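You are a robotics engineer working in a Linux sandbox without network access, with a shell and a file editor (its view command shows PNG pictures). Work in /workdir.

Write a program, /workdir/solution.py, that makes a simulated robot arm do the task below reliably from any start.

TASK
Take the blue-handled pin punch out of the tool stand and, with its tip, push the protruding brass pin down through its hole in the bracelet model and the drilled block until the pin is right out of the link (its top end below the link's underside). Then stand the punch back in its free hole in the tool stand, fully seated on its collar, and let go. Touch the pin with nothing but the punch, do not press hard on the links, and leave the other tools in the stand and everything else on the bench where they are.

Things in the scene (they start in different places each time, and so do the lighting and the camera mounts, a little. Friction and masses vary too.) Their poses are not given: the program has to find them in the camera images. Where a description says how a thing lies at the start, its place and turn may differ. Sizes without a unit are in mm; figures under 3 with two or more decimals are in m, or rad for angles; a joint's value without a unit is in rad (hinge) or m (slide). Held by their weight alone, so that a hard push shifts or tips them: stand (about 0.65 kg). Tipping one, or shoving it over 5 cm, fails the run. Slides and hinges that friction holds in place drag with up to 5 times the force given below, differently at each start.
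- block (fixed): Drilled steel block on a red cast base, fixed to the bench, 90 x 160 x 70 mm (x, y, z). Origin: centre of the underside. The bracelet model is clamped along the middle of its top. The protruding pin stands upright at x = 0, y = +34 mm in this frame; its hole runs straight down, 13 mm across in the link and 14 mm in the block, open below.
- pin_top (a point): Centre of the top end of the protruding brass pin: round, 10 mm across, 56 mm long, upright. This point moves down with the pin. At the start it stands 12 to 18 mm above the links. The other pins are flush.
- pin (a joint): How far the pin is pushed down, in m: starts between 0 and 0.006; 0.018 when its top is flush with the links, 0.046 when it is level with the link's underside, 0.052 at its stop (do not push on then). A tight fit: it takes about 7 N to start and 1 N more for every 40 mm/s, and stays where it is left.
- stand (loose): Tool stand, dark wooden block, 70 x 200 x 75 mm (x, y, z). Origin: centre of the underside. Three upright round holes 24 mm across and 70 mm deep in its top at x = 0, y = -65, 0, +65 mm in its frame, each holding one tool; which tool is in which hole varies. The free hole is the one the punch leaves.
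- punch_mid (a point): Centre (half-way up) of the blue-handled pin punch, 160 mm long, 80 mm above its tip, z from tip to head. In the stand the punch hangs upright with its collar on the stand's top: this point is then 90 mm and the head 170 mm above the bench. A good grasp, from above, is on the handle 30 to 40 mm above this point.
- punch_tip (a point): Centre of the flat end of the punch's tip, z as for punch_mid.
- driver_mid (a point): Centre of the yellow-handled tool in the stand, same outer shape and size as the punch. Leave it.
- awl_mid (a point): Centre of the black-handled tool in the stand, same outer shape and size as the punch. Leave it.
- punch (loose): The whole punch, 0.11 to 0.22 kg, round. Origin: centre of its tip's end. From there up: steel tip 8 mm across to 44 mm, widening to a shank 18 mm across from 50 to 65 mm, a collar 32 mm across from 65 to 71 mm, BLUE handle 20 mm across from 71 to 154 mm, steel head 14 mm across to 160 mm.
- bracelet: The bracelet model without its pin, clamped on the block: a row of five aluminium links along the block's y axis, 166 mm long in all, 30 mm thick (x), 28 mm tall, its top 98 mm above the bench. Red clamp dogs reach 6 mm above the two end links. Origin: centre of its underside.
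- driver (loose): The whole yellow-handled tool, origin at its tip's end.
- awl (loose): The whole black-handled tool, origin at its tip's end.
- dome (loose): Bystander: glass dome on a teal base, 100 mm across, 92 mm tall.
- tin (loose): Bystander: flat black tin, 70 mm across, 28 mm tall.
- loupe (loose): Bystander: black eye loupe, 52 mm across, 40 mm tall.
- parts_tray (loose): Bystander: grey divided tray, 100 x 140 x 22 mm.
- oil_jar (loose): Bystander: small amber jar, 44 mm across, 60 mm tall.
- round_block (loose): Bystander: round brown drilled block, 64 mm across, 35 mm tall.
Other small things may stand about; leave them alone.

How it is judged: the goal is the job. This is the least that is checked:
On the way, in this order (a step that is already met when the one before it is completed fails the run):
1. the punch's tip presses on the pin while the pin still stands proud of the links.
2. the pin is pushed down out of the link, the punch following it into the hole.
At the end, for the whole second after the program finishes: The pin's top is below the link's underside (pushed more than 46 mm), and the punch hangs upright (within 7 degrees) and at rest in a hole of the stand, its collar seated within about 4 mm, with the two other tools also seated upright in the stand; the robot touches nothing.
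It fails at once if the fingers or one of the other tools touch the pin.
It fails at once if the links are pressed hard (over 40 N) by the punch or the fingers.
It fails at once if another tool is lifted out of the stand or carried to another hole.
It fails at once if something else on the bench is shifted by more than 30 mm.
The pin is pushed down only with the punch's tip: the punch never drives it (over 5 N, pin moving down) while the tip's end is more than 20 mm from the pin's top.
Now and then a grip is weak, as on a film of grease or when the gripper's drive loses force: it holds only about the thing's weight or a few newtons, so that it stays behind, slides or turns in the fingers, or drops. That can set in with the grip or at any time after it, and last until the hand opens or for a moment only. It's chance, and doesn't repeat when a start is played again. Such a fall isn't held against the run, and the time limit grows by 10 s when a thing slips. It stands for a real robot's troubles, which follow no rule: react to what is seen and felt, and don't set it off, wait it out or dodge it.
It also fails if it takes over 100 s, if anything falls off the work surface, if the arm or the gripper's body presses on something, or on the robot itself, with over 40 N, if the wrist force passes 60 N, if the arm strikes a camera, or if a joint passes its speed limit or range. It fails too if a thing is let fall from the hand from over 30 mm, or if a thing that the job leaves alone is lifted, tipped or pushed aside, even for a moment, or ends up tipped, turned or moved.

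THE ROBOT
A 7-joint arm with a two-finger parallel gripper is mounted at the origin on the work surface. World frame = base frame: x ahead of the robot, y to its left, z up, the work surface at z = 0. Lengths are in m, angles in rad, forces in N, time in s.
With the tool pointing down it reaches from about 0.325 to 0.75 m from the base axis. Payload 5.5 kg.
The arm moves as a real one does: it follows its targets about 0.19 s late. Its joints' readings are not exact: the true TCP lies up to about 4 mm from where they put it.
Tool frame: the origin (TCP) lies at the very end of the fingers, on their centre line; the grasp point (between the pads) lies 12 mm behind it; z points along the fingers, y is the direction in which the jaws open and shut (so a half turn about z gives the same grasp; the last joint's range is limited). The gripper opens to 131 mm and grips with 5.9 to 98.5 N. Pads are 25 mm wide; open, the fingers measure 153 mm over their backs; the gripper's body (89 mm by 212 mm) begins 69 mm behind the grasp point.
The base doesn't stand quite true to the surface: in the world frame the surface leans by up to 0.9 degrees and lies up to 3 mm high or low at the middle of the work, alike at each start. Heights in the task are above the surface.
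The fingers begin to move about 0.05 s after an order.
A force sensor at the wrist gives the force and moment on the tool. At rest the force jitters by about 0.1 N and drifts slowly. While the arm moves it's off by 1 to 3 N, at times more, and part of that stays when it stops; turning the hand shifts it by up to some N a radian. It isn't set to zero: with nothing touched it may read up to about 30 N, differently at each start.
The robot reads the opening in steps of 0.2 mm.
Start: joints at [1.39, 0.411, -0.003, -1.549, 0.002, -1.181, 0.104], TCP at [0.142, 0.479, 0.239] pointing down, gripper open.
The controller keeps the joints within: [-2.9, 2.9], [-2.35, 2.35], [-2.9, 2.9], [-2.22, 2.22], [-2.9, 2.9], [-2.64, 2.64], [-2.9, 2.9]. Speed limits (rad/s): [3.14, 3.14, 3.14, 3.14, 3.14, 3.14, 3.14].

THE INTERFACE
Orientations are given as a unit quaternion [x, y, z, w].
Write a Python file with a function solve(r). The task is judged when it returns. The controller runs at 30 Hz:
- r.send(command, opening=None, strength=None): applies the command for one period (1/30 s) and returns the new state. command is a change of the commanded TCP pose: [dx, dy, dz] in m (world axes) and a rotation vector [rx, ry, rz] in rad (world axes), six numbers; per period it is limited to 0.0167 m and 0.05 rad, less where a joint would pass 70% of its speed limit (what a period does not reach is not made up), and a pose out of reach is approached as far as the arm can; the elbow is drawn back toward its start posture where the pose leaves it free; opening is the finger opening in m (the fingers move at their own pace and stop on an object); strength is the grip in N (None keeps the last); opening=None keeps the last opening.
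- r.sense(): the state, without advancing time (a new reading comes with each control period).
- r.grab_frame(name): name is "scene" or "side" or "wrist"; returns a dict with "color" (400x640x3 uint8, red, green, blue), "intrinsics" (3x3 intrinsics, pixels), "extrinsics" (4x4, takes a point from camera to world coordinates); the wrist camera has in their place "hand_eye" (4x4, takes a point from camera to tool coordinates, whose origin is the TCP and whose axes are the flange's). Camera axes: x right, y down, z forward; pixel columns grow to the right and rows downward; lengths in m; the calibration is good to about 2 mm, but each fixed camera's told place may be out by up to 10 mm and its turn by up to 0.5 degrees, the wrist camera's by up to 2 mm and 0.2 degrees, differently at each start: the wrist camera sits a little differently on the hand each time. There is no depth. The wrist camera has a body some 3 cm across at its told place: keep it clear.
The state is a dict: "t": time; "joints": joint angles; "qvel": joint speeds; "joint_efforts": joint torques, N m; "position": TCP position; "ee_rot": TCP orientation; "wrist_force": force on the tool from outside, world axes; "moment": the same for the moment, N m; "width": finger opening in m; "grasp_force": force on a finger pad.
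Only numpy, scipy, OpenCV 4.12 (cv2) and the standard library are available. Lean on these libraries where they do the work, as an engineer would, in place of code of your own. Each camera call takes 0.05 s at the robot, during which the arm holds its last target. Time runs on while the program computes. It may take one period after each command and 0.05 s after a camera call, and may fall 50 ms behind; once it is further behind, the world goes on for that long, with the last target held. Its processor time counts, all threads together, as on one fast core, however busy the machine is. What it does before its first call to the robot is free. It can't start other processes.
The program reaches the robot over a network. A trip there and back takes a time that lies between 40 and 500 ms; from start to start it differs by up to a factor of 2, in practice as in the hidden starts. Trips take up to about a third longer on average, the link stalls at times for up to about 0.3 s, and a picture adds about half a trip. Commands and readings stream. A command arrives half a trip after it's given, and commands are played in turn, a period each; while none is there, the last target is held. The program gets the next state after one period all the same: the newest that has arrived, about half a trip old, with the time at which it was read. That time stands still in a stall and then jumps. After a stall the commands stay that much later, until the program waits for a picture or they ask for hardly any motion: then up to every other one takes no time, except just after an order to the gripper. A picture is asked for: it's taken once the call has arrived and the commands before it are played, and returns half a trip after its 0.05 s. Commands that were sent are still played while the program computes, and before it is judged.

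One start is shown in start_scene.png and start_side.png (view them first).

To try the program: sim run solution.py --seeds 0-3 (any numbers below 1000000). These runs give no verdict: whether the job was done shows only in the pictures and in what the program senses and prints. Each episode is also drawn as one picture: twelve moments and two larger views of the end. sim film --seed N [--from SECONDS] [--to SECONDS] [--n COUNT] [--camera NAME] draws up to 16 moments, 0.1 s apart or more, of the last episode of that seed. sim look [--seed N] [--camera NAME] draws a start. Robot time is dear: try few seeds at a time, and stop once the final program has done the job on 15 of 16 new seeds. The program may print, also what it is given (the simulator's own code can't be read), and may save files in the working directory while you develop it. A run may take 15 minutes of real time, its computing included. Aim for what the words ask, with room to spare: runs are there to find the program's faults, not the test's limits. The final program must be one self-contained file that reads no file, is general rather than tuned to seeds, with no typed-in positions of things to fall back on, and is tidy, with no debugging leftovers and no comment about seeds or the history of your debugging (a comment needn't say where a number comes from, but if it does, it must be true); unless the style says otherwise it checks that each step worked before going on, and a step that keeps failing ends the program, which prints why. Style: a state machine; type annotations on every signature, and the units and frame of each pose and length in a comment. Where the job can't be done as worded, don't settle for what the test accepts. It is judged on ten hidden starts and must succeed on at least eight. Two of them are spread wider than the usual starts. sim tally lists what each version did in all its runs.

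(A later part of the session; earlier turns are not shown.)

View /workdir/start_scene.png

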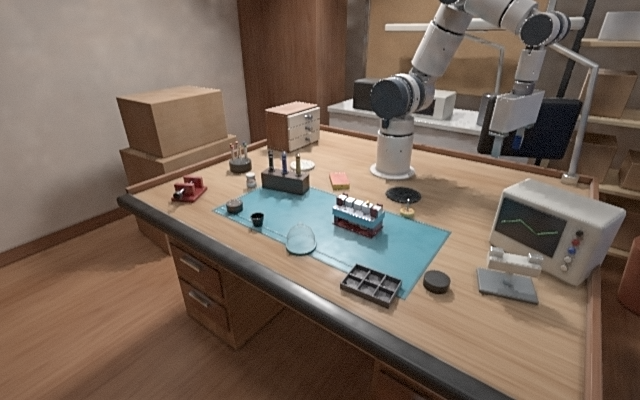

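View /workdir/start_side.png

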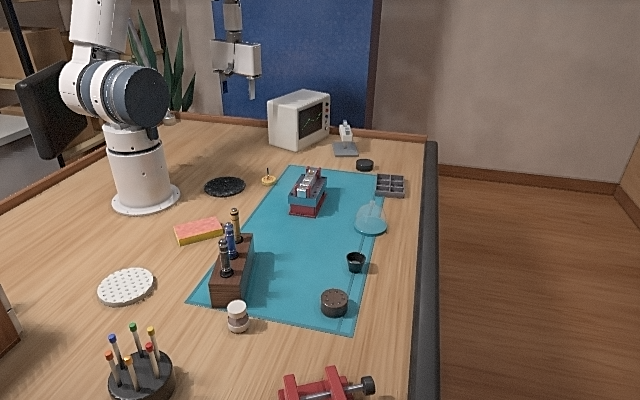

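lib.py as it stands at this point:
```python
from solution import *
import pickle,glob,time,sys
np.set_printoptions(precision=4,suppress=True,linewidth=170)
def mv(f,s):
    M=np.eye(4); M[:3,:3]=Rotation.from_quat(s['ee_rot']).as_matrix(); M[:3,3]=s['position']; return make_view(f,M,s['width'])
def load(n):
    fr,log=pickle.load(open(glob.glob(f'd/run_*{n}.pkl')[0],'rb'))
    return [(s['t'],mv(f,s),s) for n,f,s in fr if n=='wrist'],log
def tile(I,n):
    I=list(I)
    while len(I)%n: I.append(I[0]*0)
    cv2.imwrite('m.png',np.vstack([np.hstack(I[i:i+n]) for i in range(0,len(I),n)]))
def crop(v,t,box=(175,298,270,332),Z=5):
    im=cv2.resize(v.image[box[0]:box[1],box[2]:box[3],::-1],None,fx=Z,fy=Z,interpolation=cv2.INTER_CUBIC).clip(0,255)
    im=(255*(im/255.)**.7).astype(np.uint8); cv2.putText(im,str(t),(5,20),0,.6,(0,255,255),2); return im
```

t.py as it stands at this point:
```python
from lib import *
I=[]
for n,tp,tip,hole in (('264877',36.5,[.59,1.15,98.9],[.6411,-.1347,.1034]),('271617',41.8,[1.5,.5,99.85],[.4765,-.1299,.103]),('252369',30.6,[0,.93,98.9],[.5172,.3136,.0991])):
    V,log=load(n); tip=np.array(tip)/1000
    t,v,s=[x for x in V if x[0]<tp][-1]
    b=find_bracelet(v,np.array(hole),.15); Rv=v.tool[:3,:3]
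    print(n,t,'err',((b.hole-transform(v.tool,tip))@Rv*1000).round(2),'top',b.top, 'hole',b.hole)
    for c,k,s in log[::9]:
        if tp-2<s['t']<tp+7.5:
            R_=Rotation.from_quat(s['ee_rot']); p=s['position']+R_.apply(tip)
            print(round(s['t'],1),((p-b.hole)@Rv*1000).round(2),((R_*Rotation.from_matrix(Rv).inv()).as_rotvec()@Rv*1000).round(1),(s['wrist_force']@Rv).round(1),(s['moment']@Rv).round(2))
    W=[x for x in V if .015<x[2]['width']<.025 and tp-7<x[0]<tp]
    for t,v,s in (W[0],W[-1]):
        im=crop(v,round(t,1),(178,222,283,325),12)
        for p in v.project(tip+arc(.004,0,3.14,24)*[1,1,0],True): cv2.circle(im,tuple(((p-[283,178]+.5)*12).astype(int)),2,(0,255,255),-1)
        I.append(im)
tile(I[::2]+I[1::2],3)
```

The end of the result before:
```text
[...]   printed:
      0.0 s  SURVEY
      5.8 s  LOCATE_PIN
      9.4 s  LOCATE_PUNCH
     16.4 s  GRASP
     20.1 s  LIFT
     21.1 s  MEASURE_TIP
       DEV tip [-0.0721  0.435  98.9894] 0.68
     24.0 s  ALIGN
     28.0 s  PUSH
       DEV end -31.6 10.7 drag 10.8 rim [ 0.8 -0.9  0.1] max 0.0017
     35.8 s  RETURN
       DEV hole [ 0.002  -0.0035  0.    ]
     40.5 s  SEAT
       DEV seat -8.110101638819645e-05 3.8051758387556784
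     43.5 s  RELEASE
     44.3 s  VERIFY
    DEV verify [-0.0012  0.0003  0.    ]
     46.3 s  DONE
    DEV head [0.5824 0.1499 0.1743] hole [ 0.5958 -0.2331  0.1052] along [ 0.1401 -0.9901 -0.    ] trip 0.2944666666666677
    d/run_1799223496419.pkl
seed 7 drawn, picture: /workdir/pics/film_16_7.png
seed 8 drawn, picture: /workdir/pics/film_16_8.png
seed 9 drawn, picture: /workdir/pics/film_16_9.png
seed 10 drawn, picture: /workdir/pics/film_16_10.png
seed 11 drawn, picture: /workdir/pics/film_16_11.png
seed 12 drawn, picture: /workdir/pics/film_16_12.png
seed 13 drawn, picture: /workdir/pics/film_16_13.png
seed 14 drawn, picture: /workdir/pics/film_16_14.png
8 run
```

```bash
cd /workdir; cat > t.py <<'E'
from lib import *
for n in '426008 424856 433553 423512 487806 482936 531298 496419'.split():
    V,log=load(n); T=np.array([s['t'] for c,k,s in log]); F=np.array([s['wrist_force'] for c,k,s in log]); F-=np.median(F[T>15],0)
    m=np.linalg.norm(F,axis=1); i=m.argmax(); lat=np.linalg.norm(F[:,:2],axis=1)*(T>17); j=lat.argmax()
    print(n,round(T[i],1),F[i].round(1),'lat',round(T[j],1),F[j].round(1))
def dump(n,a,b,st):
    V,log=load(n); F0=None
    for c,k,s in log[::st]:
        if a<s['t']<b:
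            F0=s['wrist_force'] if F0 is None else F0
            p=s['position']+Rotation.from_quat(s['ee_rot']).apply([0,0,.099])
            print(round(s['t'],2),(p*1000).round(1),(c[:3]*30000).round(1),(s['wrist_force']-F0).round(1),round(s['grasp_force']),round(s['width']*1000,1))
    print()
dump('424856',41,44.2,3); dump('531298',25.9,33.3,4); dump('482936',25.5,33.5,5)
E
python3 t.py
```

View /workdir/pics/film_16_12.png

```text
426008 42.8 [-6.3  0.2 22.2] lat 42.8 [-6.5  0.1 22.2]
424856 43.9 [-4.3  8.4 29.5] lat 43.9 [-4.3  8.4 29.5]
433553 31.5 [-0.5  0.9 12.2] lat 33.8 [ 4.6 -2.7 -2.3]
423512 46.0 [-5.1  5.4 28. ] lat 45.8 [-4.7  5.8 27.2]
487806 46.0 [-2.3  2.8 20.7] lat 36.5 [ 4.7  4.  -2.2]
482936 40.9 [-4.9  1.5 23.7] lat 40.9 [-4.9  1.5 23.7]
531298 41.0 [-5.6 -1.7 36.4] lat 69.6 [-9.1  0.5 34.9]
496419 44.0 [-4.9  0.5 22.6] lat 43.8 [-5.4  1.7 21.1]
41.09 [ 484.  -143.4   63.9] [   0.     0.  -120.5] [0. 0. 0.] 65 18.9
41.17 [ 483.4 -142.9   54.6] [  0.    0.  -32.6] [ 0.1  0.3 -1.3] 65 18.9
41.26 [ 483.3 -142.3   49. ] [0. 0. 0.] [-0.   0.4 -1.7] 16 19.6
41.37 [ 484.5 -142.5   46.4] [0. 0. 0.] [-0.1  0.2 -0. ] 16 19.6
41.48 [ 486.  -142.6   40.7] [0. 0. 0.] [0.9 0.4 1.1] 16 19.6
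41.56 [ 484.6 -142.    32.4] [0. 0. 0.] [-0.1  0.  -0.6] 16 19.6
41.68 [ 483.2 -141.8   25.1] [0. 0. 0.] [-0.1  0.4 -0.6] 16 19.6
41.79 [ 484.2 -142.    24.4] [-0.5  0.1 -1.6] [-0.   0.4 -0.2] 16 19.6
41.86 [ 484.5 -142.1   24.3] [-1.2  0.3 -4. ] [ 0.2  0.3 -0.1] 16 19.6
41.98 [ 484.4 -142.1   24.2] [-1.1  0.3 -6.4] [ 0.1  0.4 -0.2] 16 19.6
42.06 [ 484.3 -142.    24.1] [-1.   0.3 -8. ] [ 0.   0.3 -0.4] 16 19.6
42.15 [ 484.3 -142.1   24.1] [-0.9  0.3 -8. ] [ 0.   0.2 -0.2] 16 19.6
42.29 [ 484.2 -142.    23.9] [-0.9  0.3 -8. ] [ 0.1  0.1 -0.2] 16 19.6
42.38 [ 484.2 -142.    23.7] [-0.8  0.3 -8. ] [-0.1  0.1 -0.2] 16 19.6
42.48 [ 484.1 -142.    23.1] [-0.8  0.3 -8. ] [ 0.3 -0.4 -0.2] 16 19.6
42.59 [ 483.8 -142.    22.1] [-0.4  0.2 -8. ] [ 0.3  0.3 -0.2] 16 19.6
42.67 [ 483.6 -142.    21.4] [-0.2  0.2 -8. ] [ 0.5  0.6 -0.2] 16 19.6
42.78 [ 483.6 -141.9   20.6] [-0.1  0.2 -8. ] [0.3 0.5 0.2] 16 19.6
42.89 [ 483.5 -141.9   19.8] [-0.   0.1 -8. ] [0.6 0.8 0. ] 16 19.6
42.98 [ 483.4 -141.9   19.1] [ 0.   0.1 -8. ] [ 0.5  1.  -0. ] 16 19.6
43.08 [ 483.4 -141.9   18.3] [ 0.1  0.1 -7.9] [ 0.4  1.  -0. ] 16 19.6
43.19 [ 483.3 -142.    17.4] [ 0.2  0.1 -3.3] [0.7 1.8 0.6] 16 19.6
43.29 [ 483.3 -142.1   16.6] [ 0.2  0.3 -0.7] [0.9 2.2 1.3] 16 19.6
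43.39 [ 483.8 -142.1   16.5] [0. 0. 2.] [-0.2  4.2 10.5] 16 19.6
43.48 [ 484.  -142.1   16.4] [ 0.   0.  27.4] [-1.6  6.  18.7] 16 19.6
43.58 [ 484.2 -142.1   16.3] [ 0.   0.  10.7] [-3.1  7.7 25.8] 16 19.6
43.68 [ 484.3 -142.2   16.3] [0. 0. 0.] [-4.   8.3 29.1] 16 19.6
43.79 [ 484.3 -142.2   16.3] [0. 0. 0.] [-4.1  8.5 30. ] 16 19.6
43.88 [ 484.3 -142.2   16.3] [0. 0. 0.] [-4.1  8.6 30. ] 16 19.6
43.95 [ 484.2 -142.3   16.3] [0. 0. 0.] [-4.   7.8 29.8] 65 18.9
44.08 [ 482.2 -142.8   15. ] [0. 0. 0.] [-0.2  0.7  1.2] 0 37.1
44.19 [ 481.  -142.1   14.7] [0. 0. 0.] [-0.7  0.7  0.3] 0 48.6

25.98 [ 483.9 -104.9  127.9] [ 0.   0.  -2.8] [0. 0. 0.] 60 19.1
26.13 [ 483.9 -104.9  127.9] [ 0.   0.  -8.4] [ 0.1  0.1 -0.1] 60 19.1
26.27 [ 483.9 -104.9  127.9] [  0.   0. -14.] [ 0.1  0.  -0.1] 60 19.1
26.4 [ 484.  -104.9  127.7] [ -0.   0. -14.] [-0.   0.2  0.2] 60 19.1
26.53 [ 484.  -104.9  127. ] [ -0.1   0.  -14. ] [0.3 0.2 0.2] 60 19.1
26.66 [ 484.2 -104.9  126.2] [ -0.3   0.  -14. ] [-0.   0.   0.1] 60 19.1
26.81 [ 484.5 -104.9  124.9] [ -0.7   0.  -14. ] [-0.1  0.1 -0.1] 60 19.1
26.89 [ 484.7 -104.9  124.2] [ -1.1   0.1 -14. ] [0.1 0.2 0.2] 60 19.1
27.06 [ 485.  -105.   122.2] [ -1.5   0.2 -14. ] [0.1 0.1 0.4] 60 19.1
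27.2 [ 484.1 -104.8  119.2] [ -0.4  -0.  -14. ] [0.1 0.1 0. ] 60 19.1
27.33 [ 485.  -105.2  118.6] [ -0.9   0.2 -14. ] [0.4 0.6 8.4] 60 19.1
27.48 [ 484.8 -105.1  116.8] [ -1.5   0.4 -14. ] [0.4 0.8 8.2] 60 19.1
27.59 [ 484.8 -105.1  115.5] [ -1.2   0.3 -14. ] [0.2 0.5 8.2] 60 19.1
27.73 [ 484.7 -105.1  113.8] [ -1.1   0.3 -14. ] [0.1 0.8 8.5] 60 19.1
27.87 [ 484.8 -105.1  112.1] [ -1.    0.2 -14. ] [-0.5  1.1 12.3] 65 18.9
28.01 [ 484.8 -105.1  110.3] [-1.2  0.3 -4.6] [-0.3  1.1 12.5] 65 18.9
28.12 [ 484.8 -105.1  108.7] [-1.2  0.3 -4.6] [ 0.2  0.7 12.2] 65 18.9
28.27 [ 484.8 -105.1  106.6] [-1.2  0.3 -4.6] [ 0.1  0.7 12.2] 65 18.9
28.41 [ 484.7 -105.1  104.9] [-1.1  0.3 -4.6] [ 0.5  0.6 11.9] 65 18.9
28.52 [ 484.7 -105.1  104.1] [-1.1  0.3 -4.6] [ 0.6  0.8 12.1] 65 18.9
28.65 [ 484.7 -105.1  103.5] [-1.1  0.3 -4.6] [ 1.   0.5 12.1] 65 18.9
28.8 [ 484.7 -105.1  102.9] [-1.1  0.3 -4.6] [ 1.2  0.4 12. ] 65 18.9
28.93 [ 484.7 -105.1  102.3] [-1.   0.3 -4.6] [ 1.5  0.2 12.1] 65 18.9
29.07 [ 484.6 -105.1  101.7] [ -1.    0.3 -14. ] [ 1.5  0.2 12.1] 65 18.9
29.19 [ 484.6 -105.1  101.1] [ -1.    0.3 -14. ] [ 1.7  0.3 12. ] 65 18.9
29.32 [ 484.6 -105.1  100.6] [ -0.9   0.3 -14. ] [ 1.8  0.  11.7] 65 18.9
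29.48 [ 484.6 -105.1   99.9] [ -0.9   0.3 -14. ] [ 1.8  0.2 11.6] 65 18.9
29.6 [ 484.6 -105.1   98.9] [ -0.9   0.3 -14. ] [ 1.8  0.3 11.8] 65 18.9
29.73 [ 484.5 -105.1   97.3] [ -0.9   0.3 -14. ] [ 2.1  0.2 12.2] 65 18.9
29.85 [ 484.5 -105.1   95.6] [ -0.8   0.3 -14. ] [ 2.3  0.3 12. ] 65 18.9
29.99 [ 484.5 -105.1   93.6] [ -0.8   0.3 -14. ] [ 2.2  0.5 12.6] 65 18.9
30.14 [ 484.5 -105.1   91.6] [ -0.8   0.3 -14. ] [ 2.5  0.4 11.8] 65 18.9
30.27 [ 484.5 -105.1   89.8] [ -0.8   0.4 -14. ] [ 2.8  0.5 12. ] 65 18.9
30.4 [ 484.5 -105.2   88. ] [ -0.8   0.4 -14. ] [ 3.1  0.7 12.3] 65 18.9
30.53 [ 484.4 -105.2   86.1] [ -0.7   0.4 -14. ] [ 2.8  0.8 11.7] 65 18.9
30.67 [ 484.3 -105.2   84.2] [ -0.5   0.5 -14. ] [ 2.6  0.7 12.2] 65 18.9
30.8 [ 484.2 -105.3   82.4] [ -0.5   0.5 -14. ] [ 2.7  0.2 12.2] 65 18.9
30.94 [ 484.1 -105.3   80.4] [ -0.2   0.6 -14. ] [ 2.8  0.6 12.1] 65 18.9
31.04 [ 484.1 -105.3   79. ] [ 0.   0.6 -4.6] [ 2.6  0.4 12.3] 65 18.9
31.21 [ 484.  -105.4   76.6] [ 0.   0.7 -4.6] [ 2.8  0.6 12. ] 65 18.9
31.32 [ 484.  -105.4   75.1] [ 0.   0.7 -4.6] [ 3.   0.8 12.2] 65 18.9
31.47 [ 483.8 -105.5   73.1] [ 0.1  0.8 -4. ] [ 2.6  0.5 12.1] 65 18.9
31.61 [ 483.8 -105.5   72.1] [0.2 0.8 0. ] [ 2.6  0.5 11.9] 65 18.9
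31.71 [ 483.8 -105.5   71.6] [0.2 0.9 0. ] [ 2.7  0.6 11.9] 65 18.9
31.87 [ 483.8 -105.5   70.8] [ 0.5 -0.2  7.4] [ 2.6  0.6 12. ] 65 18.9
32.0 [ 483.7 -105.5   70.3] [ 2.5 -1.2 37.7] [ 2.8  0.7 12.1] 65 18.9
32.13 [ 483.7 -105.5   70.2] [ 4.8 -2.3 71.8] [ 2.8  0.5 11.9] 65 18.9
32.27 [ 483.7 -105.5   70.2] [ 6.2 -3.  94.3] [ 2.9  0.6 11.9] 65 18.9
32.41 [ 481.1 -105.3   70.2] [ 6.4 -3.1 97. ] [ 5.1 -0.4  5.4] 65 18.9
32.52 [ 479.6 -104.5   73.3] [ 5.2 -2.5 79. ] [ 6.  -1.3 -0.9] 65 18.9
32.67 [ 479.6 -103.3   85.2] [ 3.1 -1.5 46.6] [ 3.9 -0.7 -1. ] 65 18.9
32.8 [ 479.5 -103.7   98.8] [ 0.9 -0.4 13.5] [-0.5  0.1  0.4] 65 18.9

25.59 [566.8 -98.2 129.3] [0. 0. 0.] [0. 0. 0.] 65 18.9
25.74 [566.8 -98.2 129.3] [0. 0. 0.] [-0.   0.1 -0.2] 65 18.9
25.92 [566.6 -98.1 129.2] [0. 0. 0.] [-0.1  0.3 -0.1] 65 18.9
26.07 [566.6 -98.1 129.2] [ 0.2  0.5 -2.8] [-0.1  0.4 -0.1] 65 18.9
26.23 [566.6 -98.1 129.2] [ 0.3  0.5 -9.8] [0.  0.3 0. ] 65 18.9
26.42 [566.6 -98.1 129.1] [  0.3   0.5 -14. ] [-0.1  0.2  0. ] 65 18.9
26.58 [566.7 -98.1 128.9] [  0.1   0.5 -14. ] [0.  0.2 0.1] 65 18.9
26.75 [567.1 -98.1 128. ] [ -0.3   0.4 -14. ] [-0.1  0.1  0.1] 65 18.9
26.93 [566.9 -97.9 125. ] [ -0.2   0.2 -14. ] [-0.  -0.3  0.2] 65 18.9
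27.08 [567.1 -97.  122.7] [ -0.5  -0.9 -14. ] [ 0.   0.4 -0.2] 65 18.9
27.24 [567.8 -97.  121.9] [ -1.4  -1.  -14. ] [-2.2  0.3 11.9] 65 18.9
27.42 [567.8 -96.9 119.5] [ -1.4  -1.2 -14. ] [-2.2 -0.6 12. ] 65 18.9
27.57 [567.9 -96.8 117.3] [ -1.6  -1.3 -14. ] [-2.2 -1.1 11.8] 65 18.9
27.74 [568.2 -96.6 114.9] [ -1.8  -1.5 -14. ] [-2.2 -1.4 11.8] 65 18.9
27.91 [568.3 -96.4 112.5] [-2.1 -1.9 -4.5] [-2.1 -1.9 12. ] 65 18.9
28.09 [568.3 -96.6 110. ] [-2.1 -1.7 -4.5] [-1.4 -0.6 11.9] 65 18.9
28.25 [568.2 -96.6 107.9] [-2.  -1.6 -4.5] [-0.9  0.  11.9] 65 18.9
28.39 [568.2 -96.7 106.8] [-1.9 -1.5 -4.5] [-0.6  0.6 11.7] 65 18.9
28.58 [568.1 -96.8 105.9] [-1.9 -1.4 -4.5] [ 0.   1.2 11.8] 65 18.9
28.76 [568.1 -96.9 105.2] [-1.8 -1.3 -4.5] [ 0.3  2.  11.8] 65 18.9
28.91 [568.  -96.9 104.6] [-1.8 -1.2 -4.5] [ 0.4  2.4 11.8] 65 18.9
29.08 [567.9 -97.2 103.8] [-1.6 -0.9 -4.5] [ 0.7  2.7 11.7] 65 18.9
29.26 [567.7 -97.6 103.1] [ -1.4  -0.4 -14. ] [ 1.1  2.5 11.7] 65 18.9
29.42 [567.7 -97.6 102.4] [ -1.2  -0.3 -14. ] [ 1.   2.5 11.7] 65 18.9
29.58 [567.5 -97.8 101.4] [  0.  -0. -14.] [ 1.   2.4 11.8] 65 18.9
29.75 [567.3 -98.1  99.3] [  0.    0.4 -14. ] [ 1.4  1.8 11.7] 65 18.9
29.91 [567.1 -98.4  97.1] [  0.    0.8 -14. ] [ 1.2  1.8 11.9] 65 18.9
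30.07 [567.1 -98.4  94.9] [  0.    0.9 -14. ] [ 1.5  1.9 11.7] 65 18.9
30.25 [567.2 -98.4  92.4] [  0.    0.9 -14. ] [ 1.3  1.9 11.5] 65 18.9
30.42 [567.2 -98.4  90.1] [  0.    0.9 -14. ] [ 1.2  1.3 12. ] 65 18.9
30.58 [567.2 -98.4  87.8] [  0.    0.9 -14. ] [ 1.2  1.2 11.8] 65 18.9
30.76 [567.2 -98.4  85.4] [  0.    0.9 -14. ] [ 1.4  1.2 11.9] 65 18.9
30.91 [567.2 -98.4  83.3] [  0.    0.8 -14. ] [ 1.3  0.7 11.8] 65 18.9
31.08 [567.3 -98.4  80.9] [ 0.   0.8 -4.5] [ 1.5  0.4 12.2] 65 18.9
31.25 [567.3 -98.4  78.6] [ 0.   0.8 -4.5] [ 1.7  0.4 11.9] 65 18.9
31.42 [567.3 -98.4  76.3] [ 0.   0.8 -4.5] [ 1.6  0.1 12.2] 65 18.9
31.58 [567.3 -98.4  74.7] [ 0.   0.8 -4.3] [ 1.2 -0.2 11.8] 65 18.9
31.74 [567.3 -98.4  73.9] [0.  0.8 0. ] [ 1.8 -0.4 11.5] 65 18.9
31.92 [567.3 -98.3  73.3] [ 0.   0.8 -0.9] [ 1.6 -0.7 11.9] 65 18.9
32.08 [567.3 -98.2  72.7] [0.5 0.1 7.3] [ 1.6 -1.  11.9] 65 18.9
32.26 [567.3 -98.2  72.5] [ 3.1  0.6 46.1] [ 1.7 -1.  11.8] 65 18.9
32.42 [567.2 -98.2  72.4] [ 5.7  1.1 84.2] [ 1.7 -1.2 11.6] 65 18.9
32.58 [567.  -98.1  72.4] [ 6.6  1.3 97.2] [ 2.4 -0.7 10.8] 65 18.9
32.74 [562.4 -96.7  73.7] [ 5.3  1.  78. ] [ 4.3  0.3 -3. ] 65 18.9
32.92 [562.8 -97.8  88.8] [ 2.5  0.5 37.3] [0.2 0.2 0.6] 65 18.9
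33.09 [562.8 -98.2  98.8] [0.2 0.  2.9] [-0.3 -0.5 -0.6] 65 18.9
```

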